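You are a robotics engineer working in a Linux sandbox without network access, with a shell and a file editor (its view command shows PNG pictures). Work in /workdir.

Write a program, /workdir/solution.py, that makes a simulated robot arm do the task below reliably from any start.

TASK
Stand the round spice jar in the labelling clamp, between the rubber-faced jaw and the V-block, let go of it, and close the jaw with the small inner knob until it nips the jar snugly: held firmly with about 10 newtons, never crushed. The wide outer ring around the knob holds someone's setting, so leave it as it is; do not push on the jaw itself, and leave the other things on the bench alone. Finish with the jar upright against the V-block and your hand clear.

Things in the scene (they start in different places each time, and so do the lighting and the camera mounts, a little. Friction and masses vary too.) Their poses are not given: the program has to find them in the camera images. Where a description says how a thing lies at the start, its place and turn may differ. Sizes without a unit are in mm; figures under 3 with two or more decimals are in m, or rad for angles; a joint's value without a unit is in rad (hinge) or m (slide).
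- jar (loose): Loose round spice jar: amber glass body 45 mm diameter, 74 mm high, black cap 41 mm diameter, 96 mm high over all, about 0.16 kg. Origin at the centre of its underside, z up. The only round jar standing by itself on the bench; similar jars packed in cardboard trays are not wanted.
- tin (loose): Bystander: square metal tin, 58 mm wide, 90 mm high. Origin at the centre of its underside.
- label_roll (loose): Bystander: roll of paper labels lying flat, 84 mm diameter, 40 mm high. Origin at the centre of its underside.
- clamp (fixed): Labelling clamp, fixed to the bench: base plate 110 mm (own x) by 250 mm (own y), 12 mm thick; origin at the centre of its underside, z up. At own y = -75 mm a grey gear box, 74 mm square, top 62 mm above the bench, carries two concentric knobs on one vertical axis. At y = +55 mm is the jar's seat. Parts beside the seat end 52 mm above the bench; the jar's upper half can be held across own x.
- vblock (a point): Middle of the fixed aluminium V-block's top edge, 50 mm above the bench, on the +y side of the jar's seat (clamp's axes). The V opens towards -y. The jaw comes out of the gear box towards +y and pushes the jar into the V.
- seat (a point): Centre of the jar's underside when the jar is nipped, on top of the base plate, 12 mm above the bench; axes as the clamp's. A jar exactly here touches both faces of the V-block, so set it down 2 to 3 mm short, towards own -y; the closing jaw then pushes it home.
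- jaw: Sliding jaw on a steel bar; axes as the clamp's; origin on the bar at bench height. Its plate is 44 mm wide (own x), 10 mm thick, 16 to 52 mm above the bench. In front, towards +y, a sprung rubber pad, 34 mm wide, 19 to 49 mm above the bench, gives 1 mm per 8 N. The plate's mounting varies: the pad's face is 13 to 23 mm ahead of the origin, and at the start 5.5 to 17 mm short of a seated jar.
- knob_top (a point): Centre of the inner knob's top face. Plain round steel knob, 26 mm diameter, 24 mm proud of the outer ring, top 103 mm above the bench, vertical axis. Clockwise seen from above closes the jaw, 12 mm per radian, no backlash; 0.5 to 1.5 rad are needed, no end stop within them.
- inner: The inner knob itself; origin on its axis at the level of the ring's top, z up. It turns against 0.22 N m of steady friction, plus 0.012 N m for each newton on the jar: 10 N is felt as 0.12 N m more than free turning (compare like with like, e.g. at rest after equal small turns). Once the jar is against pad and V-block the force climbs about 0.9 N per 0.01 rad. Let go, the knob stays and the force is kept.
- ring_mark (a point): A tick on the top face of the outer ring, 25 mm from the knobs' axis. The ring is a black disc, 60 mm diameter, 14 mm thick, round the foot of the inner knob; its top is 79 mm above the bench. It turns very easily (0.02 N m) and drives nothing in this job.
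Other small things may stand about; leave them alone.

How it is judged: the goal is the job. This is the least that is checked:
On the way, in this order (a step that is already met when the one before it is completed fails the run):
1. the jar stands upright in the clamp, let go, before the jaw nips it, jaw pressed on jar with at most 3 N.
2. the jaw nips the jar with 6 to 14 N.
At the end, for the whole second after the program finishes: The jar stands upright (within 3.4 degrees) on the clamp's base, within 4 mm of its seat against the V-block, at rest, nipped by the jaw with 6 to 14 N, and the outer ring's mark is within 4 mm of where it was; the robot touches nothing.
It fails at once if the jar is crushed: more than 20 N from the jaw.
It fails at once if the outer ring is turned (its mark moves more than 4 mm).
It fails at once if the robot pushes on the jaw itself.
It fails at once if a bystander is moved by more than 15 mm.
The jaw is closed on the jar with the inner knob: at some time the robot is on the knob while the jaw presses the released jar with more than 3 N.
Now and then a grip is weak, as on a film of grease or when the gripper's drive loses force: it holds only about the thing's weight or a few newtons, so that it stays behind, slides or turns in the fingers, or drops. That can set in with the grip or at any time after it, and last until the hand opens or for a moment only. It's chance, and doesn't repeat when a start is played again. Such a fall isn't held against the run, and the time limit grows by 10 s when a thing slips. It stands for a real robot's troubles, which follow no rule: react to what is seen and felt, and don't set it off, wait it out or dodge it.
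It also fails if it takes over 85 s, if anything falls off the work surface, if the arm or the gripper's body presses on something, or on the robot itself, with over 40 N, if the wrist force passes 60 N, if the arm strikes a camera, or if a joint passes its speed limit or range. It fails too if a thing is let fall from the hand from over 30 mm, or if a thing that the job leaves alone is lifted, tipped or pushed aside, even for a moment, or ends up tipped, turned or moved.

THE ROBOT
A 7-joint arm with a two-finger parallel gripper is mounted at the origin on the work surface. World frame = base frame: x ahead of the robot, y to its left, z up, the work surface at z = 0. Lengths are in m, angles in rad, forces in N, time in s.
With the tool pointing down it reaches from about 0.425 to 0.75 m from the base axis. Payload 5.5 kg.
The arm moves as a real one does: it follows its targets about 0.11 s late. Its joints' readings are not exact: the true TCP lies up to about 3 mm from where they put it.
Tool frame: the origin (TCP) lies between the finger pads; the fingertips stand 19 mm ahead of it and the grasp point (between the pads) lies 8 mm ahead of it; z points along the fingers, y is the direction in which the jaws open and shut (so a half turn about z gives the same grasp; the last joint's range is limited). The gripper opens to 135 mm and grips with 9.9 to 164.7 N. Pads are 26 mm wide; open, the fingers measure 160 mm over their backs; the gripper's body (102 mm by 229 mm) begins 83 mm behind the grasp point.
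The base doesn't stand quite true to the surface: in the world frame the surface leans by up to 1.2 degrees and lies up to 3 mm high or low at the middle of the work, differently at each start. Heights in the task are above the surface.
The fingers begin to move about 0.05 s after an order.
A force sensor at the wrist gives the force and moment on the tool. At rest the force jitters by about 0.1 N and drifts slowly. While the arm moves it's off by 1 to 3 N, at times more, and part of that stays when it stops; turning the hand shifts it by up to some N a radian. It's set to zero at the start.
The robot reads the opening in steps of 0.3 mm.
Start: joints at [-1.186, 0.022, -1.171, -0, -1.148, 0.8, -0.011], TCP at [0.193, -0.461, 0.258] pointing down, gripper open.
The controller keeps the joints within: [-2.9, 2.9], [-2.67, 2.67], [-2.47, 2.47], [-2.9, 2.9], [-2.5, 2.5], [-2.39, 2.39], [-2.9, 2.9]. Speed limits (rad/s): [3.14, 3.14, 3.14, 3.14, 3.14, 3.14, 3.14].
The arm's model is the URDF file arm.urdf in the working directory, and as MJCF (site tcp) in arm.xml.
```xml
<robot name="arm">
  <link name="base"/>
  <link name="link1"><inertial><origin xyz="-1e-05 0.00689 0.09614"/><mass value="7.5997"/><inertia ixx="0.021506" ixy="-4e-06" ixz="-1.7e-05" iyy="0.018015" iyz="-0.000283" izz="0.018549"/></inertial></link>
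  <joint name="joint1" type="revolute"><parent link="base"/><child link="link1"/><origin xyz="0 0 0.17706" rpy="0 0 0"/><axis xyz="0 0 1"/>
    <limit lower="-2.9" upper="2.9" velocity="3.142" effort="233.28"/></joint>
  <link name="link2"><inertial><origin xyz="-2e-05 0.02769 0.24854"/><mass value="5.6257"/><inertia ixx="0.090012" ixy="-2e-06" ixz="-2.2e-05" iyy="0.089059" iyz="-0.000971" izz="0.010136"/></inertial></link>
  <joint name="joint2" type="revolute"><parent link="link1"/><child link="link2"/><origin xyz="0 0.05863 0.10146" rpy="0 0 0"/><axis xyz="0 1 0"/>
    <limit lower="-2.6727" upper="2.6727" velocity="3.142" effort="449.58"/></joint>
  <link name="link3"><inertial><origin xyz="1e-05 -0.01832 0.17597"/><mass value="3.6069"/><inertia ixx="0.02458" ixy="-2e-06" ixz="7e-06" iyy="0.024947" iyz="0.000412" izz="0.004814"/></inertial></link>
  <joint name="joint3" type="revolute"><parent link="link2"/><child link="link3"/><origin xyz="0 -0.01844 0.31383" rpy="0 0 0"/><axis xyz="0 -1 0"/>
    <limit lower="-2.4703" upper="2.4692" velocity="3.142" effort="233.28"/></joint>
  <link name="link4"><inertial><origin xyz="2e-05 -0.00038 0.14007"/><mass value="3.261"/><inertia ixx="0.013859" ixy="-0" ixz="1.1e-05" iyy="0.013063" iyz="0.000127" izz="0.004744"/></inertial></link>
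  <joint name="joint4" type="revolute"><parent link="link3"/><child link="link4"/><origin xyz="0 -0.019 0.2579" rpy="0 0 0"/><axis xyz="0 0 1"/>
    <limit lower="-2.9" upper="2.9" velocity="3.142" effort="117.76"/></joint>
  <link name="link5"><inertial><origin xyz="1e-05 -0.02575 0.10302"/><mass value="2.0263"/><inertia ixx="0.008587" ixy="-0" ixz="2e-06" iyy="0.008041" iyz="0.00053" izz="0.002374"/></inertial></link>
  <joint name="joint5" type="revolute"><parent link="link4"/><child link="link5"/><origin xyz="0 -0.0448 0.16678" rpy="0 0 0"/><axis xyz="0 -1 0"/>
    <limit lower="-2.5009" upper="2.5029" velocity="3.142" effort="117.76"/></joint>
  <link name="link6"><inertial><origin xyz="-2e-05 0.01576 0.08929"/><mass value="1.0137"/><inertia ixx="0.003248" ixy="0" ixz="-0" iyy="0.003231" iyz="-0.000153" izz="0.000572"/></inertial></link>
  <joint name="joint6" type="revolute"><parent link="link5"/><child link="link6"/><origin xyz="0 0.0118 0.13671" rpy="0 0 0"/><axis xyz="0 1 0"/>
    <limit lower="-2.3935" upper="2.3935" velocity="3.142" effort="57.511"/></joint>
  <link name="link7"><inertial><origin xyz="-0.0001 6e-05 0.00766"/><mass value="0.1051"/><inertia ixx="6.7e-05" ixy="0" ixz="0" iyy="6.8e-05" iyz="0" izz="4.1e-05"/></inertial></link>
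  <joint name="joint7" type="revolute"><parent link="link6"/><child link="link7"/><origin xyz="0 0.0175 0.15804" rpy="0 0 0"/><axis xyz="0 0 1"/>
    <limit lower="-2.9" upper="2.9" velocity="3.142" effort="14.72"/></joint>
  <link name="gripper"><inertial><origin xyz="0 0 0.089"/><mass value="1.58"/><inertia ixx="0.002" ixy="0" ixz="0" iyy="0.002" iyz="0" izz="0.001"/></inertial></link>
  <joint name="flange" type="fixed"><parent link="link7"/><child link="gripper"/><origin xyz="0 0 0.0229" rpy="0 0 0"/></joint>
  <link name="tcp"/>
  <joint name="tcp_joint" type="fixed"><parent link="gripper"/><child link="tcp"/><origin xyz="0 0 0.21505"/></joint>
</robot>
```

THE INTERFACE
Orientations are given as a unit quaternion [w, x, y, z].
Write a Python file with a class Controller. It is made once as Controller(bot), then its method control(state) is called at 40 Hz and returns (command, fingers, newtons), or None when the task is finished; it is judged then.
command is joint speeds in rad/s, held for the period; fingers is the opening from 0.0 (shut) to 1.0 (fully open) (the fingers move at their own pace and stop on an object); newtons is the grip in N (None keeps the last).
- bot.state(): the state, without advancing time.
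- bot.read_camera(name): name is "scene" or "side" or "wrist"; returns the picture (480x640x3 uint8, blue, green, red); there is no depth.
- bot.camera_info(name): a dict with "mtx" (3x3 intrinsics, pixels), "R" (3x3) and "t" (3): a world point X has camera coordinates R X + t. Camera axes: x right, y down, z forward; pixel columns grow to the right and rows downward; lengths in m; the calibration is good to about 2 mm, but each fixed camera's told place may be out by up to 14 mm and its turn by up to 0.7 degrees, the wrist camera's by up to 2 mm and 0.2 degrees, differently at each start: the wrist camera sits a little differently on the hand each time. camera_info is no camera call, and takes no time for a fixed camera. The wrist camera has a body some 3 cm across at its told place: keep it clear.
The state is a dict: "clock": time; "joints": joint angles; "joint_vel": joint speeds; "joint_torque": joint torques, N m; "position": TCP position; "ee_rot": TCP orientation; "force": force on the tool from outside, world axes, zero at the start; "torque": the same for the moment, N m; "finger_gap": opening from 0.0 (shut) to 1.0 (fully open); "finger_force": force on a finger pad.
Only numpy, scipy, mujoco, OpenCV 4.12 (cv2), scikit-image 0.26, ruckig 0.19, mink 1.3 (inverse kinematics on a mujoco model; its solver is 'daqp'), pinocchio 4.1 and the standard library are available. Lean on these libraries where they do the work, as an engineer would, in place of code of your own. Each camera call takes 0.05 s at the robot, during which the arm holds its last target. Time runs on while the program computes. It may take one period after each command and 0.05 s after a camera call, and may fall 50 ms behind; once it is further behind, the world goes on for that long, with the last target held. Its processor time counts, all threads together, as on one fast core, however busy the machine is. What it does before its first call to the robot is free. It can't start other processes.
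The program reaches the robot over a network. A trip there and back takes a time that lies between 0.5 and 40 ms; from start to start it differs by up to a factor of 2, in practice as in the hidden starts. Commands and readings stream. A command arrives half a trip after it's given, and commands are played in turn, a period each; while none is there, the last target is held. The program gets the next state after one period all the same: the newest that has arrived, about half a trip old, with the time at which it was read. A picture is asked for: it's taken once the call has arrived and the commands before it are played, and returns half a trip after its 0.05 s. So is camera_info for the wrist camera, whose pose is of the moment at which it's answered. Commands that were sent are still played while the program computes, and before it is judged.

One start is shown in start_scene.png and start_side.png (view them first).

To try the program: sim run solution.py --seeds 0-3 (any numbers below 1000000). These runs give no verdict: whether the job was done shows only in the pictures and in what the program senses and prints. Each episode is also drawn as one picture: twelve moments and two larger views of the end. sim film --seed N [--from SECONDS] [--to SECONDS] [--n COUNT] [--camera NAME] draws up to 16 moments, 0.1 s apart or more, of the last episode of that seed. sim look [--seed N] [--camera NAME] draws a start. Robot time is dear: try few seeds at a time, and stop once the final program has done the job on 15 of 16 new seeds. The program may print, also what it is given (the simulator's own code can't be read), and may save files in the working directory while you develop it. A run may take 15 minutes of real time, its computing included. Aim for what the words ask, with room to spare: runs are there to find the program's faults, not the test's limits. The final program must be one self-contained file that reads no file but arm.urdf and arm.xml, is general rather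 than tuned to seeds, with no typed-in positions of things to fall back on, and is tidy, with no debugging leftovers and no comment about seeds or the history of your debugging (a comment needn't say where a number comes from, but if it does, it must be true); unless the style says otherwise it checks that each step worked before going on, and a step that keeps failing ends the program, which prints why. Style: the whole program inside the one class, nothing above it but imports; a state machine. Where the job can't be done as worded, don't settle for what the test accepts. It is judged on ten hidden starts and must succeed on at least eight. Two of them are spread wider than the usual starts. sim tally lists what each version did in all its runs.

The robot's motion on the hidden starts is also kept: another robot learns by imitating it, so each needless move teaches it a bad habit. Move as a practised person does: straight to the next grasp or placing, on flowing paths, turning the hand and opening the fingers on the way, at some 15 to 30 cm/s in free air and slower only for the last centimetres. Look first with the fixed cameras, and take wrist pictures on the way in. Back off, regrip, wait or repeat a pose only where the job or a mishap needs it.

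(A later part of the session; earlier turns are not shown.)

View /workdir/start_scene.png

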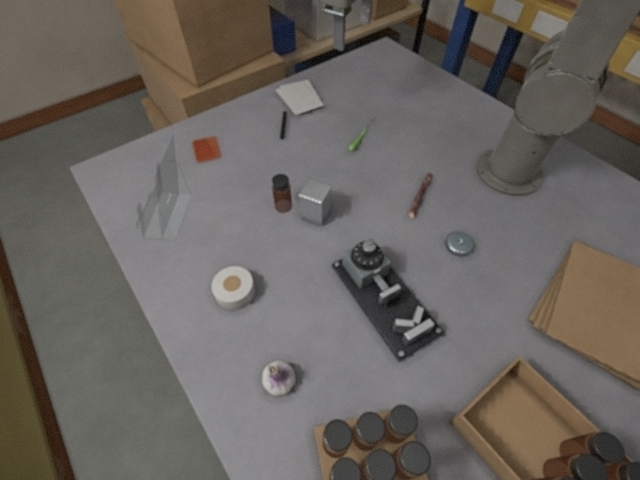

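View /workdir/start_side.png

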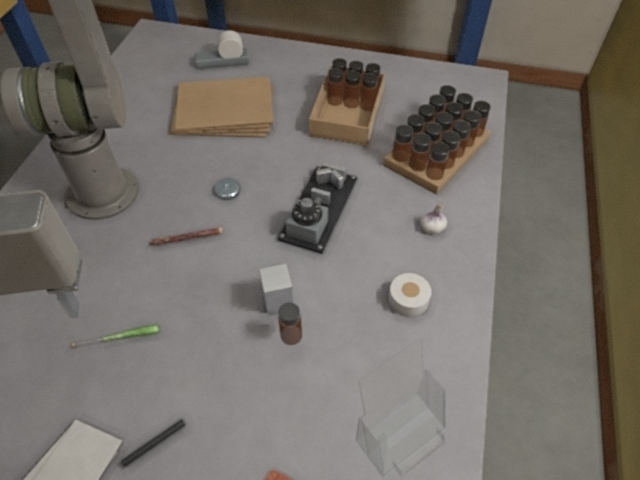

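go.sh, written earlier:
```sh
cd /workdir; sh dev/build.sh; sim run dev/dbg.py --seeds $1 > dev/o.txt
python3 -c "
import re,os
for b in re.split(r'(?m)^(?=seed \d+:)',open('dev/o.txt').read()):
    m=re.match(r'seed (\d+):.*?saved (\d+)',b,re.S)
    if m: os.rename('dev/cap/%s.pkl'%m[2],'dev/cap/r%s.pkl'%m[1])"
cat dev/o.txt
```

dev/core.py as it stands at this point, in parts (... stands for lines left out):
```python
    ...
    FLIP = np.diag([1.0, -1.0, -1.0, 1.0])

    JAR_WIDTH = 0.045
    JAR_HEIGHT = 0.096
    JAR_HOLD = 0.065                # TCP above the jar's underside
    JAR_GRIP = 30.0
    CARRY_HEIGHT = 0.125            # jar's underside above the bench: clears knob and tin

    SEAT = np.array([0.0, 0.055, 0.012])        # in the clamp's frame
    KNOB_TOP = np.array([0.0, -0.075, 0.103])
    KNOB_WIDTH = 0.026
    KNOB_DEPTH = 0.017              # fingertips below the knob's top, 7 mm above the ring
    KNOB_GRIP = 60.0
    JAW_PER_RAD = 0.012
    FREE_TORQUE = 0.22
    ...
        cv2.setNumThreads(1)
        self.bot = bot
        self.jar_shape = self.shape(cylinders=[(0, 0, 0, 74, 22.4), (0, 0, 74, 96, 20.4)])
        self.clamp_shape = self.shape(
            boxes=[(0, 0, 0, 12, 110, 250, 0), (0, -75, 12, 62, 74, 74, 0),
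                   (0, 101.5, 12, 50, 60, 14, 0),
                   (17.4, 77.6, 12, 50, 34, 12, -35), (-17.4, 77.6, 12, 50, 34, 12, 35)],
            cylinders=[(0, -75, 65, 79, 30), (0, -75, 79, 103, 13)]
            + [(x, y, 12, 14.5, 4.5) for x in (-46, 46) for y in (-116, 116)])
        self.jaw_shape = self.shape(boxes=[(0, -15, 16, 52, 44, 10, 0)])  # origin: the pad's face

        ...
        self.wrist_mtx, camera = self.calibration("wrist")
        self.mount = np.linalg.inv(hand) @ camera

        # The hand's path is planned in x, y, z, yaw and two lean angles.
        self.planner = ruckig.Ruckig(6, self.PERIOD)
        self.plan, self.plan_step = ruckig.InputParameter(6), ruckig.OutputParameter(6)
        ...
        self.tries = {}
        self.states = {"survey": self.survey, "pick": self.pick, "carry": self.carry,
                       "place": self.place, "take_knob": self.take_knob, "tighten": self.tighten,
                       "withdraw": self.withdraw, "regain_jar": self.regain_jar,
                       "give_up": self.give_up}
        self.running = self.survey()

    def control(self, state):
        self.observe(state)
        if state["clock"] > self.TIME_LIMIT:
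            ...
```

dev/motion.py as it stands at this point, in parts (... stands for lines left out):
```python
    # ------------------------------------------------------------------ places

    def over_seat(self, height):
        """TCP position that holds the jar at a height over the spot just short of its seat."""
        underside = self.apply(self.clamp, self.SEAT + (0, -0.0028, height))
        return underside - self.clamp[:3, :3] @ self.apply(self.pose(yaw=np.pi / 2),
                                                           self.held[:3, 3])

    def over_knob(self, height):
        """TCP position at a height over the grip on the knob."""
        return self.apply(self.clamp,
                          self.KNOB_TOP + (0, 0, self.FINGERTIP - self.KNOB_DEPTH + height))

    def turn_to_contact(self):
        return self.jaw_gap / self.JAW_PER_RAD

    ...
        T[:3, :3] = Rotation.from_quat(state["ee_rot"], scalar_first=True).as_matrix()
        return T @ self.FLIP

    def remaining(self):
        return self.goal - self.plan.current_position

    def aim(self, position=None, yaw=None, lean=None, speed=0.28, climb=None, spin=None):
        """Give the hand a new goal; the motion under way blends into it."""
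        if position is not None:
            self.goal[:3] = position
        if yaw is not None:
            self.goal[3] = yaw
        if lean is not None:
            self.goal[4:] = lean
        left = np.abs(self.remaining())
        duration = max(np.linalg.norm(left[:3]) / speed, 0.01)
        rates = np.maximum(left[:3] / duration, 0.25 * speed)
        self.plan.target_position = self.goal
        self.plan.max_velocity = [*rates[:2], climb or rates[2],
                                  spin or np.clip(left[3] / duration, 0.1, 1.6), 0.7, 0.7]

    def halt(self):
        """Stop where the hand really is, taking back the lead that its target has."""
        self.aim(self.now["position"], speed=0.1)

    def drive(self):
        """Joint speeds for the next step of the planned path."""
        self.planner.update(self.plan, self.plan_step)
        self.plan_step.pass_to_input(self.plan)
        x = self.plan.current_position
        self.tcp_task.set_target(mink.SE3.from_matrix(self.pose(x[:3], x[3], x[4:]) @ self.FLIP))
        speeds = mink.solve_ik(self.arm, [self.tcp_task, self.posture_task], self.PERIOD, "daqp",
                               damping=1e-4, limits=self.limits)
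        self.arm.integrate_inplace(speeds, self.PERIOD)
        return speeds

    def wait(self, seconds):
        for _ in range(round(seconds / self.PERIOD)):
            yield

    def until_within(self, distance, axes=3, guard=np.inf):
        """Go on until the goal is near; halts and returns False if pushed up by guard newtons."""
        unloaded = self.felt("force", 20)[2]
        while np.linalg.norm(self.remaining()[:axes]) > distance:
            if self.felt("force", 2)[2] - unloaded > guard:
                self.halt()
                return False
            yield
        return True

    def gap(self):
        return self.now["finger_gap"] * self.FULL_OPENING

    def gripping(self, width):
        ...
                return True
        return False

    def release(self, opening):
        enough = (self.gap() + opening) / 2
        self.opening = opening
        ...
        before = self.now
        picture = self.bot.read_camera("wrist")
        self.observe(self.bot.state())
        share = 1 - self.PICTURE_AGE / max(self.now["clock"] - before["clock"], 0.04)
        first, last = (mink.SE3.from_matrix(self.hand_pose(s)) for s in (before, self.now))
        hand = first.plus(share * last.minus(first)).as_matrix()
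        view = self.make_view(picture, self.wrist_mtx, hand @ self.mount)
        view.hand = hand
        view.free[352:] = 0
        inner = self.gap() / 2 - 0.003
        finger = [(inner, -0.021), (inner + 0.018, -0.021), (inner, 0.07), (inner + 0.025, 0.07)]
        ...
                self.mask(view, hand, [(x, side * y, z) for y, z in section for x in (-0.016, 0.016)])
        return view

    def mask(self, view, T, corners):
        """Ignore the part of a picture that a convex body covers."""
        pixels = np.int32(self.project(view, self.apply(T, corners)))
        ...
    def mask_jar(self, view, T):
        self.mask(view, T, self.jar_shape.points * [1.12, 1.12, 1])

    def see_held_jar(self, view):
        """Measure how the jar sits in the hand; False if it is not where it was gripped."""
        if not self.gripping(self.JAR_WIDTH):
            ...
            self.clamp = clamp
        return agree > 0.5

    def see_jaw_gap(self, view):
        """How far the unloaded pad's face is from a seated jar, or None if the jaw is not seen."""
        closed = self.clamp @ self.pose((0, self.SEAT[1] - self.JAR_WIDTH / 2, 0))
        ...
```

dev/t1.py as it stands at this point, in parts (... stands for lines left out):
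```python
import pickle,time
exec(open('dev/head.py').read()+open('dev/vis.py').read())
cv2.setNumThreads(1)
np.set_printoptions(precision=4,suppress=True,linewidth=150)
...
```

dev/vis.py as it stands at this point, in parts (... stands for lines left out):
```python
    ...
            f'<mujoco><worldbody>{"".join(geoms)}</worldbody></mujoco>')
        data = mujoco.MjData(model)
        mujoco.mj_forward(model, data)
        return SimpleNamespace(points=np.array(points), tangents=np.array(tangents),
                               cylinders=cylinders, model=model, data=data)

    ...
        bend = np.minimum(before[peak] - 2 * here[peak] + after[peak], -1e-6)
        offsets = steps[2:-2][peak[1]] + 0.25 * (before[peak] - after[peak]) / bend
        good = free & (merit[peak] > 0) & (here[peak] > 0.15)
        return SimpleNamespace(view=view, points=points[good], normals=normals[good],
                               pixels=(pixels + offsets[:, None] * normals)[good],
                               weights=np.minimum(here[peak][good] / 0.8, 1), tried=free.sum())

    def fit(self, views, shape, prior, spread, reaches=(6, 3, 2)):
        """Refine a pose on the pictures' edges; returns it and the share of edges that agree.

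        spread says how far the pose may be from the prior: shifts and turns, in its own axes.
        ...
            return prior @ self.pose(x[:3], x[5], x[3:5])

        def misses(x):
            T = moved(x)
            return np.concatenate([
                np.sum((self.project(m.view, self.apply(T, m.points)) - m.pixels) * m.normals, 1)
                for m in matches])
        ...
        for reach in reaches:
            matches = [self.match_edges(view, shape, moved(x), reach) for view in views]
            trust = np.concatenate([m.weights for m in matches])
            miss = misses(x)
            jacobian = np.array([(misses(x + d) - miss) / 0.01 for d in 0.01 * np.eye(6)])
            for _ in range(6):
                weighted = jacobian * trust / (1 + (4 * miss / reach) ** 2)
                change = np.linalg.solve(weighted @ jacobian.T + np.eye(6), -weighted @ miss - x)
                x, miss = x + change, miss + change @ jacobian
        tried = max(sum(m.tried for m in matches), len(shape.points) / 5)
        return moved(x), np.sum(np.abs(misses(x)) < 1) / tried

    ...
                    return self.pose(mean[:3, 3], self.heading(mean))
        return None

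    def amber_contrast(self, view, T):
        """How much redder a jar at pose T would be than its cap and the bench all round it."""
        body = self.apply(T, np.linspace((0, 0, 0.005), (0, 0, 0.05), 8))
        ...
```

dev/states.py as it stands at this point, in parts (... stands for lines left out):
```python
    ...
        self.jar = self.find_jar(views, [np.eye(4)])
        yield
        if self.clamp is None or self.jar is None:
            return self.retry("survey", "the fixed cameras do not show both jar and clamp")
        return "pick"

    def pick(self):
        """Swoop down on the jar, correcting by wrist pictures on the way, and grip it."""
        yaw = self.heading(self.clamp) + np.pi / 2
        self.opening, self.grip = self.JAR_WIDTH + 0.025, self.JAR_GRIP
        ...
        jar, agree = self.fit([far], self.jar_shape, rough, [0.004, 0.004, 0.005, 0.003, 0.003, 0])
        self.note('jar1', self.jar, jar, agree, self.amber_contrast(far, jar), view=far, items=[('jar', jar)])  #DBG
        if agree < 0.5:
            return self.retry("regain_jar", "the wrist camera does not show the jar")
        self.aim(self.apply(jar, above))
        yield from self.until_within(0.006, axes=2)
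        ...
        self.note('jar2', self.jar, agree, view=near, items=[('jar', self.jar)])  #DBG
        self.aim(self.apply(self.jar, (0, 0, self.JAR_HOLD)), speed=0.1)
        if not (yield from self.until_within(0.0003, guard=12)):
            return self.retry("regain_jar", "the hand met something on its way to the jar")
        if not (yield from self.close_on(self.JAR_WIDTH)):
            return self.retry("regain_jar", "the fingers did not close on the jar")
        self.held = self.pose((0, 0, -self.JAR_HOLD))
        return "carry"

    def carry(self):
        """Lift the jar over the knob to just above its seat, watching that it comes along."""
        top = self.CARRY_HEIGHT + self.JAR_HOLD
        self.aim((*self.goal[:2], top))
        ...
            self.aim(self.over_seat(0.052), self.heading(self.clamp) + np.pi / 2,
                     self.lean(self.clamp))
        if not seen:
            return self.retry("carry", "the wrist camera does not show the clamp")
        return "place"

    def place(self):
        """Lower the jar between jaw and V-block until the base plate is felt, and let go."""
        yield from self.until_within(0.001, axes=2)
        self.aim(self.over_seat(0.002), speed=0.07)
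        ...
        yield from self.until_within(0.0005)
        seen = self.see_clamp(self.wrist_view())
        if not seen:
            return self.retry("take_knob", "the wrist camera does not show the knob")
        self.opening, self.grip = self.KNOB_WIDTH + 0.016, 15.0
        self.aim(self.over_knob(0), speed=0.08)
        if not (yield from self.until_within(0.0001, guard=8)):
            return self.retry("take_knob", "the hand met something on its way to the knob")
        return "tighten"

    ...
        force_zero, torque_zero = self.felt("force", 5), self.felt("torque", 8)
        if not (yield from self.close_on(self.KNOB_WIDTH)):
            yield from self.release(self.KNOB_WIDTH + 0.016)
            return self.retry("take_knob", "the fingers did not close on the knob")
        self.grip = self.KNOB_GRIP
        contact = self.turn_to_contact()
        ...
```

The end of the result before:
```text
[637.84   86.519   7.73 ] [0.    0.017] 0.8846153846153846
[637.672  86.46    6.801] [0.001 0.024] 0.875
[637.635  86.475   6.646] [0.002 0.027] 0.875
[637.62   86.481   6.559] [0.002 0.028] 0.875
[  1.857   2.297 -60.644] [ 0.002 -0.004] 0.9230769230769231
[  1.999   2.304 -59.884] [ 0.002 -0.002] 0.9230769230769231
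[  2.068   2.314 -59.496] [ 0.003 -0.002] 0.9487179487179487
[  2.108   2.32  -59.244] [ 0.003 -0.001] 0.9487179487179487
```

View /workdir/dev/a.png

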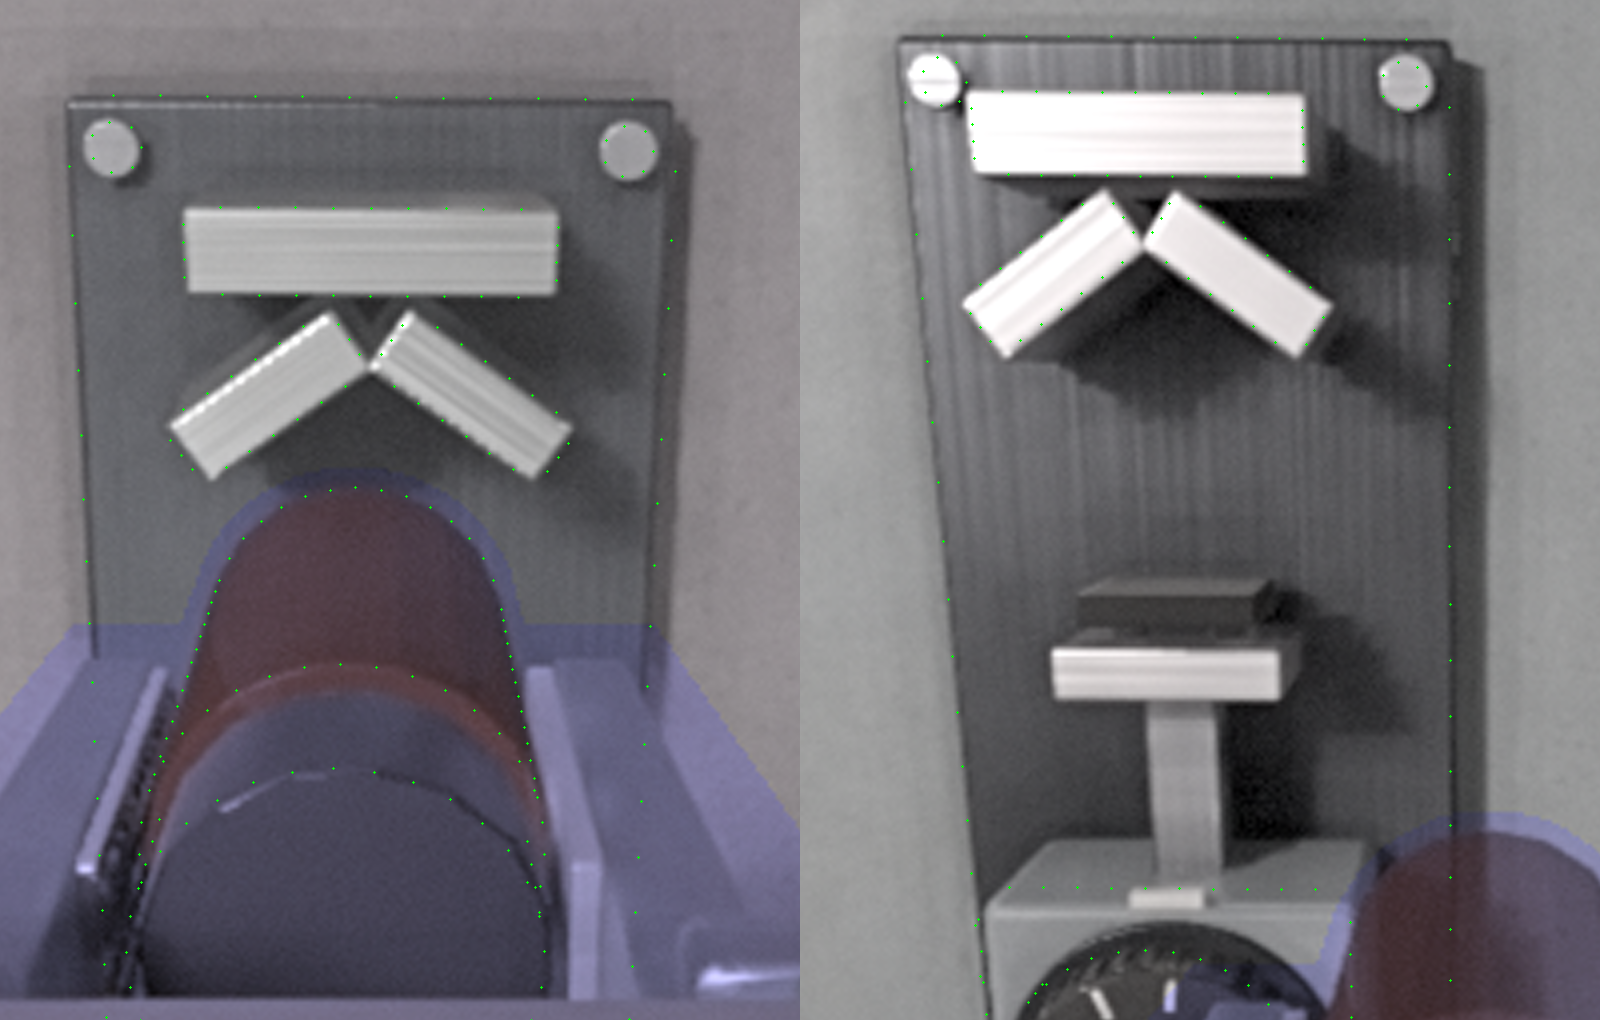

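```bash
cd /workdir; python3 - <<'E'
import re
def sub(f,a,b):
    s=open(f).read(); assert a in s,(f,a); open(f,'w').write(s.replace(a,b))
def between(f,a,b,new):
    s=open(f).read(); i=s.index(a); j=s.index(b,i) if b else len(s); open(f,'w').write(s[:i]+new+s[j:])
f='dev/core.py'
between(f,"        # The hand's path is planned","    def control",'''        # The goal is x, y, z, yaw and two lean angles. x and y keep in step; the rest run freely.
        self.goal = np.array([*hand[:3, 3], self.heading(hand), 0.0, 0.0])
        self.planned = self.goal.copy()
        self.planners = []
        for axes, timing in (([0, 1], ruckig.Synchronization.Phase),
                             ([2, 3, 4, 5], ruckig.Synchronization.No)):
            order = ruckig.InputParameter(len(axes))
            order.synchronization = timing
            order.max_acceleration = self.ACCELERATION[axes]
            order.max_jerk = 8 * self.ACCELERATION[axes]
            self.planners.append((axes, ruckig.Ruckig(len(axes), self.PERIOD), order,
                                  ruckig.OutputParameter(len(axes))))
        self.rates = np.full(6, 0.1)
        self.opening, self.grip = self.FULL_OPENING, self.JAR_GRIP

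        self.jar = self.clamp = None    # poses in the world
        self.obstacles = None           # rows of x, y, radius, height
        self.gripped = None             # the jar's pose in the hand as it was gripped
        self.held = None                # the same, as last seen
        self.jaw_gap = None             # from the pad to a seated jar
        self.free_torque = self.FREE_TORQUE
        self.nip = 0.0
        self.tries = {}
        self.states = {state.__name__: state for state in (
            self.survey, self.pick, self.carry, self.place, self.reach_knob, self.tighten,
            self.withdraw, self.put_down, self.regain_jar, self.right_jar, self.give_up)}
        self.running = self.survey()

''')
sub(f,"    FLIP =","    BODY_ROW = 357.7                # the gripper's edge in the wrist picture, with a true mount\n    MOUNT_PER_ROW = 0.00021\n    ACCELERATION = np.array([0.8, 0.8, 0.8, 4.0, 1.5, 1.5])\n    FLIP =")
sub(f,"JAR_GRIP = 30.0","JAR_GRIP = 25.0"); sub(f,"KNOB_GRIP = 60.0","KNOB_GRIP = 50.0"); sub(f,"CARRY_HEIGHT = 0.125","CARRY_HEIGHT = 0.130")
sub(f,"103, 13)]","103, 12.8)]"); sub(f,"14.5, 4.5)","14.5, 4.8)")
sub(f,"        self.clamp_shape =","        self.tin_shape = self.shape(boxes=[(0, 0, 0, 90, 58, 58, 0)])\n        self.roll_shape = self.shape(cylinders=[(0, 0, 0, 40, 42)])\n        self.clamp_shape =")
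f='dev/motion.py'
between(f,"    def over_seat","    def over_knob",'''    def over_seat(self, height):
        """TCP position that holds the jar at a height over the spot just short of its seat."""
        underside = self.apply(self.clamp, self.SEAT + (0, -0.0028, height))
        hand = self.pose(yaw=self.goal[3], lean=self.goal[4:])
        return underside - self.apply(hand, self.held[:3, 3])

''')
between(f,"    def turn_to_contact","    # -----",'''    def off_seat(self, jar):
        return self.apply(np.linalg.inv(self.clamp), jar[:3, 3]) - self.SEAT

    def in_clamp(self, jar):
        """Whether a jar stands where the jaw will push it home."""
        x, y, z = self.off_seat(jar)
        return abs(x) < 0.005 and -0.018 < y < 0.003 and abs(z) < 0.008 and jar[2, 2] > 0.995

    @staticmethod
    def wrist_angle(place, yaw):
        """Roughly the last joint's angle for an upright hand at a place."""
        return np.arctan2(place[1], place[0]) + np.pi - yaw

    def yaw_across_clamp(self):
        """The nearest yaw with the fingers across the clamp, as far as the wrist allows."""
        yaw = self.goal[3] + self.wrap(self.heading(self.clamp) + np.pi / 2 - self.goal[3], np.pi)
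        wrist = self.wrist_angle(self.apply(self.clamp, self.SEAT), yaw)
        return yaw + wrist - np.clip(wrist, -2.7, 2.7)

    def clearance(self, hand):
        """Least distance from the obstacles to fingers (open for the jar), gripper and camera."""
        points = [(x, y * side, z) for x in (-0.013, 0.013) for side in (-1, 1)
                  for y, z in ((0.033, -0.019), (0.046, -0.019), (0.05, 0.02))]
        points += [(x, y, z) for x, z in ((-0.051, 0.075), (0, 0.06), (0.051, 0.075))
                   for y in np.linspace(-0.115, 0.115, 9)]
        points = self.apply(hand, points + [(0.1, 0, 0.16)])[:, None]
        beside = np.linalg.norm(points[..., :2] - self.obstacles[:, :2], axis=2)
        return np.maximum(beside - self.obstacles[:, 2], points[..., 2] - self.obstacles[:, 3]).min()

''')
between(f,"    def remaining","    def wait",'''    def remaining(self):
        return self.goal - self.planned

    def aim(self, position=None, yaw=None, lean=None, speed=0.28, climb=None, spin=None):
        """Give the hand a new goal; the motion under way blends into it."""
        if position is not None:
            self.goal[:3] = position
        if yaw is not None:
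            self.goal[3] = yaw
        if lean is not None:
            self.goal[4:] = lean
        left = np.abs(self.remaining())
        duration = max(np.linalg.norm(left[:3]) / speed, 0.01)
        self.rates = np.clip(left / duration, [0.25 * speed] * 3 + [0.15] * 3,
                             [speed] * 3 + [1.6, 0.7, 0.7])
        self.rates[2:4] = climb or self.rates[2], spin or self.rates[3]

    def halt(self):
        """End a slow move where the hand really is, taking back the lead that its target has."""
        self.goal[:3] = self.planned[:3] = self.now["position"]
        for axes, _, order, _ in self.planners:
            order.current_velocity = order.current_acceleration = np.zeros(len(axes))

    def brake(self):
        """Bring a fast move smoothly to rest."""
        speeds = np.concatenate([order.current_velocity for _, _, order, _ in self.planners])
        self.goal = self.planned + speeds * (np.abs(speeds) / self.ACCELERATION + 0.2) / 2

    def drive(self):
        """Joint speeds for the next step of the planned path."""
        for axes, planner, order, step in self.planners:
            order.current_position = self.planned[axes]
            order.target_position = self.goal[axes]
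            order.max_velocity = self.rates[axes]
            planner.update(order, step)
            step.pass_to_input(order)
            self.planned[axes] = step.new_position
        x = self.planned
        return self.step_arm(self.arm, self.pose(x[:3], x[3], x[4:]), self.PERIOD)

    def step_arm(self, arm, hand, seconds):
        """Move a model of the arm towards a hand pose; returns the joint speeds."""
        self.tcp_task.set_target(mink.SE3.from_matrix(hand @ self.FLIP))
        speeds = mink.solve_ik(arm, [self.tcp_task, self.posture_task], seconds, "daqp",
                               damping=1e-4, limits=self.limits)
        arm.integrate_inplace(speeds, seconds)
        return speeds

''')
between(f,"    def gap(","    def release",'''    def settle(self):
        """Let the arm, which runs behind its targets, reach the goal."""
        while np.abs(self.remaining()).max() > 0.0002:
            yield
        yield from self.wait(0.1)

    def carry_on(self, distance):
        """Go on until the goal is near; False at once if the jar changes its hold."""
        width = self.gap()
        while np.linalg.norm(self.remaining()[:3]) > distance:
            if not self.gripping(width):
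                return False
            yield
        return True

    def touch_down(self, place, doubt):
        """Lower the jar until it is felt to stand, which is due within doubt of the TCP place.

        Returns how far above that place the hand stopped.
        """
        unloaded = self.felt("force", 20)[2]
        while self.planned[2] - place[2] > -doubt and self.has_jar():
            height = self.planned[2] - place[2]
            if self.felt("force", 2)[2] - unloaded > (3.5 if height < 0.001 else 6):
                break
            self.aim(place - (0, 0, doubt + 0.001), speed=0.1,
                     climb=np.clip(4.5 * height, 2 * doubt, 0.12))
            yield
        self.halt()
        self.note('touch', self.goal[2] - place[2], self.felt('force', 2))  #DBG
        return self.goal[2] - place[2]

    def gap(self):
        return self.now["finger_gap"] * self.FULL_OPENING

    def gripping(self, width):
        return abs(self.gap() - width) < 0.0025

    def has_jar(self):
        return self.gripping(self.JAR_WIDTH) or self.gripping(self.CAP_WIDTH)

    def close_on(self, width):
        """Close the fingers, gently at the last; returns whether they hold that width."""
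        self.opening = width + 0.005
        steady = 0
        for _ in self.wait(1.0):
            yield
            self.opening = max(self.opening - 0.001, width - 0.012)
            steady = steady + 1 if self.gripping(width) and self.now["finger_force"] > 4 else 0
            if steady >= 3:
                self.opening = width - 0.012
                return True
        return False

''')
sub(f,"        share = 1 -","        if not self.mount_checked:\n            self.check_mount(picture)\n        share = 1 -")
sub(f,"view.free[352:]","view.free[345:]")
sub('dev/core.py',"@ camera\n","@ camera\n        self.mount_checked = False\n")
sub(f,"    def mask(self",'''    def check_mount(self, picture):
        """Correct the camera's place along the hand's x by where it sees the gripper's edge."""
        rows = np.arange(340, 376)
        contrast = np.linalg.norm(np.gradient(picture[rows, 220:420].mean(axis=1), axis=0), axis=1)
        if contrast.max() > 10:
            row = np.average(rows, weights=np.maximum(contrast - contrast.max() / 2, 0))
            self.mount[0, 3] += np.clip((row - self.BODY_ROW) * self.MOUNT_PER_ROW, -0.0025, 0.0025)
            self.mount_checked = True
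            self.note('mount row', row)  #DBG

    def mask(self''')
between(f,"    def see_held_jar","    def see_jaw_gap",'''    def see_jar(self, view, near, reach):
        """The pose of the jar standing within reach of a pose, or None."""
        _, rough = self.search(view, self.jar_shape, [near], reach, 0.002)
        jar, agree = self.fit(view, self.jar_shape, rough, [0.004, 0.004, 0.004, 0.005, 0.005, 0])
        self.note('jar', jar, agree, self.off_seat(jar), view=view, items=[('jar', jar)])  #DBG
        return jar if agree > 0.6 else None

    def see_held_jar(self, view):
        """Measure how the jar sits in the hand, where it may have slid down; False if unseen."""
        slides = [view.hand @ self.pose((0, 0, -slide)) @ self.gripped
                  for slide in np.arange(0, 0.05, 0.004)]
        _, rough = self.search(view, self.jar_shape, slides, 0, 1)
        slid = np.linalg.norm(rough - slides[0]) > 0.001
        jar, agree = self.fit(view, self.jar_shape, rough,
                              [0.0007, 0.002, 0.003 if slid else 0.0007, 0.002, 0.02, 0], (8, 4, 2))
        self.note('held', np.linalg.inv(view.hand) @ jar, agree, slid, view=view, items=[('jar', jar)])  #DBG
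        if agree > 0.6:
            self.held = np.linalg.inv(view.hand) @ jar
            self.gripped[1, 3] = self.held[1, 3]
            self.mask_jar(view, jar)
        return agree > 0.6

    def see_clamp(self, view, reach):
        """Correct the clamp's pose, which is good to within reach; False if it is not seen."""
        turns = [self.clamp @ self.pose(yaw=k * reach) for k in (-1, 0, 1)]
        _, rough = self.search(view, self.clamp_shape, turns, reach, reach / 10)
        nearer = view.eye - rough[:3, 3]
        clamp, agree = max((self.fit(view, self.clamp_shape, self.pose(share * nearer) @ rough,
                                     [0.004, 0.004, 0.005, 0.005, 0.005, 0.03], (5, 3, 2))
                            for share in (-0.015, 0, 0.015)), key=lambda result: result[1])
        self.note('clamp', clamp, agree, self.apply(clamp, self.SEAT), self.apply(clamp, self.KNOB_TOP), view=view, items=[('clamp', clamp)])  #DBG
        if agree > 0.55:
            self.clamp = clamp
        return agree > 0.55

    def inspect_clamp(self):
        """From over the knob, measure clamp and jaw; returns (clamp seen, jar stands in it)."""
        view = self.wrist_view()
        self.mask_jar(view, self.clamp @ self.pose(self.SEAT))
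        if not self.see_clamp(view, 0.015):
            return False, False
        self.jaw_gap = self.see_jaw_gap(view)
        view.free[3:265, 3:-3] = 1
        jar = self.see_jar(view, self.clamp @ self.pose(self.SEAT), 0.016)
        if jar is not None:
            self.jar = jar
        return True, jar is not None and self.in_clamp(jar)

''')
f='dev/vis.py'
sub(f,"def fit(self, views,","def fit(self, view,"); sub(f,"on the pictures' edges","on the picture's edges")
between(f,"            T = moved(x)\n","            miss = misses(x)",'''            pixels = self.project(view, self.apply(moved(x), match.points))
            return np.sum((pixels - match.pixels) * match.normals, axis=1)

        x = np.zeros(6)
        for reach in reaches:
            match = self.match_edges(view, shape, moved(x), reach)
''')
sub(f,"* trust /","* match.weights /"); sub(f,"max(sum(m.tried for m in matches), len","max(match.tried, len"); sub(f,"SimpleNamespace(view=view, points","SimpleNamespace(points")
sub(f,"    def amber_contrast",'''    def find_obstacles(self, views, centre, reach):
        """Rows of x, y, radius, height for the clamp's parts, and the tin and roll if near."""
        parts = [(-0.075, 0.053, 0.08), (-0.075, 0.015, 0.103), (0, 0.03, 0.052),
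                 (0.085, 0.04, 0.05)] + [(y, 0.065, 0.012) for y in np.linspace(-0.08, 0.08, 4)]
        rows = [(*self.apply(self.clamp, (0, y, 0))[:2], *size) for y, *size in parts]
        tiles = np.arange(0.04 - reach, reach, 0.08)
        for shape, yaws, size in ((self.tin_shape, range(0, 90, 15), (0.041, 0.09)),
                                  (self.roll_shape, [0], (0.042, 0.04))):
            poses = [self.pose((centre[0] + x, centre[1] + y, 0), np.radians(yaw))
                     for x in tiles for y in tiles for yaw in yaws]
            for view, other in (views, views[::-1]):
                score, T = self.search(view, shape, poses, 0.04, 0.004)
                support, U = self.search(other, shape, [T], 0.03, 0.003)
                self.note('obst', size[1], T[:2, 3], score, support)  #DBG
                if score + support > 0.6:
                    rows.append((*(T + U)[:2, 3] / 2, *size))
        return np.array(rows)

    def amber_contrast''')
sub('dev/core.py',"    JAR_HEIGHT","    CAP_WIDTH = 0.041\n    JAR_HEIGHT")
open('dev/ed.py','w').write('''def sub(f,a,b):
    s=open(f).read(); assert a in s,(f,a); open(f,'w').write(s.replace(a,b))
def between(f,a,b,new):
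    s=open(f).read(); i=s.index(a); j=s.index(b,i) if b else len(s); open(f,'w').write(s[:i]+new+s[j:])
''')
E
cat > dev/states.py <<'E'
    # ------------------------------------------------------------------ states

    def survey(self):
        """Find the jar, the clamp and what stands near the jar with the fixed cameras."""
        views = self.fixed_views()
        self.clamp = self.find_clamp(views)
        self.jar = self.find_jar(views, [np.eye(4)])
        if self.clamp is None or self.jar is None:
            return self.retry("survey", "the fixed cameras do not show both jar and clamp")
        self.obstacles = self.find_obstacles(views, self.jar[:3, 3], 0.12)
        yield
        return "pick"

    def pick(self):
        """Swoop down on the jar, correcting by wrist pictures on the way, and grip it."""
        hold, above = (0, 0, self.JAR_HOLD), (0, 0, self.JAR_HEIGHT + self.FINGERTIP + 0.025)
        place = self.apply(self.jar, hold)
        yaws = [self.yaw_across_clamp() + 0.2 * k for k in sorted(range(-15, 16), key=abs)]
        yaw = max((yaw for yaw in yaws if abs(self.wrist_angle(place, yaw)) < 2.75),
                  key=lambda yaw: min(self.clearance(self.pose(place, yaw)), 0.015))
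        self.note('yaw', yaw - yaws[0], self.clearance(self.pose(place, yaws[0])))  #DBG
        self.opening, self.grip = self.JAR_WIDTH + 0.022, self.JAR_GRIP
        self.aim(self.apply(self.jar, above), yaw, (0, 0))
        yield from self.until_within(0.05)
        jar = self.see_jar(self.wrist_view(), self.jar, 0.04)
        if jar is None:
            return self.retry("regain_jar", "the wrist camera does not show the jar")
        self.aim(self.apply(jar, above))
        while np.linalg.norm(self.remaining()[:2]) > 0.008 or abs(self.remaining()[3:]).max() > 0.1:
            yield
        self.aim(self.apply(jar, hold), speed=0.2)
        yield from self.until_within(0.035)
        self.jar = self.see_jar(self.wrist_view(), jar, 0.008)
        if self.jar is None:
            self.jar = jar
        self.aim(self.apply(self.jar, hold), speed=0.12)
        if not (yield from self.until_within(0.0003, guard=12)):
            return self.retry("regain_jar", "the hand met something on its way to the jar")
        yield from self.settle()
        if not (yield from self.close_on(self.JAR_WIDTH)):
            return self.retry("regain_jar", "the fingers did not close on the jar")
        self.gripped = self.pose(self.apply(np.linalg.inv(self.hand_pose(self.now)), self.jar[:3, 3]))
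        self.held = self.gripped.copy()
        return "carry"

    def carry(self):
        """Lift the jar over the knob to just above its seat, watching that it comes along."""
        top = self.CARRY_HEIGHT - self.held[2, 3]
        self.aim((*self.goal[:2], top))
        if not (yield from self.carry_on(0.055)):
            return (yield from self.slipped())
        self.aim(yaw=self.yaw_across_clamp())
        self.aim((*self.over_seat(0)[:2], top), climb=0.28)
        for distance, reach in ((0.08, 0.03), (0.001, 0.012)):
            if not (yield from self.carry_on(distance)):
                return (yield from self.slipped())
            view = self.wrist_view()
            if not self.has_jar():
                return (yield from self.slipped())
            if not self.see_held_jar(view):
                return self.retry("put_down", "the jar sits askew in the hand")
            seen = self.see_clamp(view, reach)
            if seen and self.jaw_gap is None:
                self.jaw_gap = self.see_jaw_gap(view)
            swing = self.lean(self.pose(yaw=self.goal[3]) @ self.held)
            self.aim(lean=self.lean(self.clamp) - swing * (np.linalg.norm(swing) > 0.035))
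            self.aim(self.over_seat(0.052), climb=0.2)
        if not seen:
            return self.retry("carry", "the wrist camera does not show the clamp")
        return "place"

    def slipped(self):
        """After the jar has moved in the fingers: carry on if they caught it by the cap."""
        self.brake()
        yield from self.wait(0.3)
        if self.has_jar() and self.now["position"][2] > 0.13:
            self.held = self.pose((0, 0, -0.04)) @ self.gripped
            return self.retry("carry", "the jar slid down in the fingers")
        return self.retry("regain_jar", "the jar slipped out of the fingers")

    def place(self):
        """Lower the jar between jaw and V-block until the base plate is felt, and let go."""
        yield from self.until_within(0.004, axes=2)
        height = yield from self.touch_down(self.over_seat(0), 0.006)
        if self.gripping(self.JAR_WIDTH) and height > 0.03:
            return self.retry("carry", "the jar caught on the clamp")
        yield from self.release(self.JAR_WIDTH + 0.02)
        # The fingers centred the jar, so any offset across them was the camera's.
        self.mount[1, 3] -= self.held[1, 3]
        return "reach_knob"

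    def reach_knob(self):
        """Hop over to the knob, winding the wrist back on the way, and check the jar."""
        self.aim((*self.goal[:2], self.over_knob(0.035)[2]))
        yield from self.until_within(0.04)
        self.aim(self.over_knob(0.035), speed=0.22, climb=0.2)
        yield from self.until_within(0.1, axes=2)
        turn = (0.017 if self.jaw_gap is None else self.jaw_gap) / self.JAW_PER_RAD + 0.4
        wind_back = max(0.0, self.wrist_angle(self.goal, self.goal[3]) + turn - 2.8)
        self.aim(yaw=self.goal[3] + wind_back, speed=0.22, climb=0.2)
        yield from self.until_within(0.04, axes=2)
        self.opening = self.KNOB_WIDTH + 0.018
        self.aim(self.over_knob(0.022), speed=0.22)
        while np.linalg.norm(self.remaining()[:3]) > 0.0005 or abs(self.remaining()[3]) > 0.005:
            yield
        seen, standing = self.inspect_clamp()
        if not seen:
            return self.retry("reach_knob", "the wrist camera does not show the knob")
        if not standing:
            return self.retry("regain_jar", "the jar does not stand in the clamp")
        self.aim(self.over_knob(0), lean=self.lean(self.clamp), speed=0.08)
        if not (yield from self.until_within(0.0002, guard=8)):
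            return self.retry("reach_knob", "the hand met something on its way to the knob")
        yield from self.settle()
        return "tighten"

    def tighten(self):
        """Grip the knob and turn until its torque has risen by the nip's share."""
        self.grip = 10.0
        if not (yield from self.close_on(self.KNOB_WIDTH)):
            yield from self.release(self.KNOB_WIDTH + 0.018)
            return self.retry("reach_knob", "the fingers did not close on the knob")
        untouched = [s for s in self.trace if s["finger_gap"] * self.FULL_OPENING > 0.032][-8:]
        force_zero, torque_zero = (np.mean([s[key] for s in untouched], axis=0)
                                   for key in ("force", "torque"))
        self.note('pinch', (self.now['position'] - self.goal[:3]) * 1000, self.now['force'])  #DBG
        self.halt()
        self.grip = self.KNOB_GRIP
        centre, start = self.goal[:3].copy(), self.goal[3]
        contact = (self.jaw_gap or 0.0) / self.JAW_PER_RAD
        end = 1.7 if self.jaw_gap is None else contact + 0.25
        angles, torques, resting, trouble = [], [], 0, None
        while resting < 8 and trouble is None:
            hand = self.hand_pose(self.now)
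            angles.append(self.wrap(start - self.heading(hand)))
            torques.append((self.now["torque"] - torque_zero) @ hand[:3, 2])
            nip_angle = self.feel_nip(np.array(angles), np.array(torques))
            ordered = start - self.planned[3]
            if nip_angle is not None and not resting:
                end = max(nip_angle, ordered)
            resting += end - ordered < 0.002
            if len(angles) > 12 and angles[-4] > 0.03 and np.mean(torques[-4:]) < 0.14:
                trouble = "the knob slipped in the fingers"
            elif self.arm.q[6] > 2.83:
                trouble = "the wrist ran out of turn"
            # Give way to side loads from gripping a little off the knob's axis.
            load = self.felt("force", 2) - force_zero
            shift = self.goal[:3] - centre + 0.0003 * self.PERIOD * (load - np.clip(load, -6, 6))
            self.knob_log.append((self.now['clock'], angles[-1], torques[-1], *load, *shift * 1000, self.now['finger_force'], contact))  #DBG
            self.aim(centre + np.clip(shift, -0.004, 0.004), start - end,
                     spin=np.clip(2 * (contact - 0.06 - ordered), 0.13, 0.7))
            yield
        self.note('nip', self.nip, self.free_torque, 'turned', angles[-1], 'past contact', angles[-1] - contact)  #DBG
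        if trouble is None and self.nip < self.NIP - 2.5:
            trouble = "the nip was not felt"
        self.brake()
        self.aim(self.now["position"])
        yield from self.release(self.KNOB_WIDTH + 0.018)
        return self.retry("reach_knob", trouble) if trouble else "withdraw"

    def feel_nip(self, angles, torques):
        """Update the nip from the turn so far; once it is rising, the angle at which to stop."""
        free = (angles > 0.04) & (angles > angles[-1] - 0.45) & (angles < angles[-1] - 0.14)
        if free.sum() >= 10:
            self.free_torque = np.clip(np.median(torques[free]),
                                       self.FREE_TORQUE - 0.06, self.FREE_TORQUE + 0.06)
        self.nip = (torques[-6:].mean() - self.free_torque) / self.TORQUE_PER_NEWTON
        if self.nip < 4:
            return None
        return angles[-6:].mean() + (self.NIP - self.nip) / self.NEWTONS_PER_RAD

    def withdraw(self):
        """Lift the hand clear and see that the jar is seated with the jaw against it."""
        self.aim(self.over_knob(0.07), speed=0.2)
        yield from self.settle()
        _, standing = self.inspect_clamp()
        if not standing or np.linalg.norm(self.off_seat(self.jar)[:2]) > 0.004:
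            print("Stopped: the knob has tightened, but the jar is not seen on its seat.")
        elif self.jaw_gap is not None and self.jaw_gap > 0:
            return self.retry("reach_knob", "the jaw is still short of the jar")
        else:
            print(f"Done: the jar is on its seat, nipped with about {self.nip:.1f} N.")
        return "end"

    # ------------------------------------------------------------------ states after a mishap

    def put_down(self):
        yield
        return "end"

    def regain_jar(self):
        """Let go, rise, and look where the jar has got to."""
        self.brake()
        yield from self.release(self.JAR_WIDTH + 0.022)
        self.aim((*self.goal[:2], max(self.goal[2], 0.16)))
        yield from self.settle()
        yield from self.wait(1.5)
        self.note('lost', view=self.wrist_view(), items=[])  #DBG
        for v in self.fixed_views(): self.note('lost', view=v, items=[])  #DBG
        return "end"

    def right_jar(self):
        yield

    def give_up(self):
        yield
        return "end"

E
cat > dev/pl.py <<'E'
exec(open('dev/lib.py').read())
o=[]
for s in sys.argv[1:]:
    _,k,F=load(s); k=np.array(k)
    if not len(k): continue
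    t=np.array([f[0]['clock'] for f in F]); g=lambda k:np.array([f[0][k] for f in F])
    o+=[plot(k[:,1],k[:,2],f'{s} tz vs angle, contact %.2f'%k[0,10],0,.4),plot(t,g('force').T,'force'),plot(t[1:],np.linalg.norm(np.diff(g('position'),axis=0),axis=1)/np.maximum(np.diff(t),.001),'speed')]
sheet(o,f='dev/b.png')
E
sh dev/go.sh 0-3; python3 dev/pl.py 0 1 2 3
```

View /workdir/dev/b.png

```text
seed 0: stopped at 0.12 s: the program stopped with an error, or used up its computing time (0.12 s)
  peaks (forces smoothed over 0.04 s; joint_speed as a share of its limit): {'wrist_N': 0.02, 'joint_speed': 0.0}
  printed:
    Traceback (most recent call last):
      File "/workdir/dev/dbg.py", line 922, in control
        s.full.append((st,np.array(s.plan.current_position),s.opening))
                                   ^^^^^^
    AttributeError: 'Controller' object has no attribute 'plan'. Did you mean: 'place'?
    0.01 obst 0.09 [ 0.5545 -0.1683] 0.336 0.2423
    0.01 obst 0.09 [ 0.5265 -0.2523] 0.3078 0.1099
    0.01 obst 0.04 [ 0.5265 -0.2163] 0.2745 0.3336
    0.01 obst 0.04 [ 0.5105 -0.2243] 0.3264 0.2751
seed 1: stopped at 0.12 s: the program stopped with an error, or used up its computing time (0.12 s)
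  peaks (forces smoothed over 0.04 s; joint_speed as a share of its limit): {'wrist_N': 0.02, 'joint_speed': 0.0}
  printed:
    Traceback (most recent call last):
      File "/workdir/dev/dbg.py", line 922, in control
        s.full.append((st,np.array(s.plan.current_position),s.opening))
                                   ^^^^^^
    AttributeError: 'Controller' object has no attribute 'plan'. Did you mean: 'place'?
    0.01 obst 0.09 [ 0.5145 -0.1786] 0.4626 0.759
    0.01 obst 0.09 [ 0.5145 -0.1946] 0.4333 0.4781
    0.01 obst 0.04 [ 0.6105 -0.2946] 0.247 0.2184
    0.01 obst 0.04 [ 0.5145 -0.2066] 0.2399 0.2528
seed 2: stopped at 0.12 s: the program stopped with an error, or used up its computing time (0.12 s)
  peaks (forces smoothed over 0.04 s; joint_speed as a share of its limit): {'wrist_N': 0.02, 'joint_speed': 0.0}
  printed:
    Traceback (most recent call last):
      File "/workdir/dev/dbg.py", line 922, in control
        s.full.append((st,np.array(s.plan.current_position),s.opening))
                                   ^^^^^^
    AttributeError: 'Controller' object has no attribute 'plan'. Did you mean: 'place'?
    0.01 obst 0.09 [ 0.5256 -0.1604] 0.7342 0.7594
    0.01 obst 0.09 [ 0.5376 -0.1764] 0.7346 0.7372
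    0.01 obst 0.04 [ 0.5056 -0.1924] 0.2816 0.2605
    0.01 obst 0.04 [ 0.5296 -0.1524] 0.2942 0.2574
seed 3: stopped at 0.12 s: the program stopped with an error, or used up its computing time (0.12 s)
  peaks (forces smoothed over 0.04 s; joint_speed as a share of its limit): {'wrist_N': 0.02, 'joint_speed': 0.0}
  printed:
    Traceback (most recent call last):
      File "/workdir/dev/dbg.py", line 922, in control
        s.full.append((st,np.array(s.plan.current_position),s.opening))
                                   ^^^^^^
    AttributeError: 'Controller' object has no attribute 'plan'. Did you mean: 'place'?
    0.01 obst 0.09 [ 0.4773 -0.1489] 0.3206 0.3224
    0.01 obst 0.09 [ 0.4813 -0.1689] 0.4167 0.2492
    0.01 obst 0.04 [ 0.4733 -0.1569] 0.3131 0.253
    0.01 obst 0.04 [ 0.5493 -0.2609] 0.2729 0.2394
4 run
Traceback (most recent call last):
  File "/workdir/dev/pl.py", line 4, in <module>
    _,k,F=load(s); k=np.array(k)
          ~~~~^^^
  File "<string>", line 11, in load
FileNotFoundError: [Errno 2] No such file or directory: 'dev/cap/r3.pkl'
```

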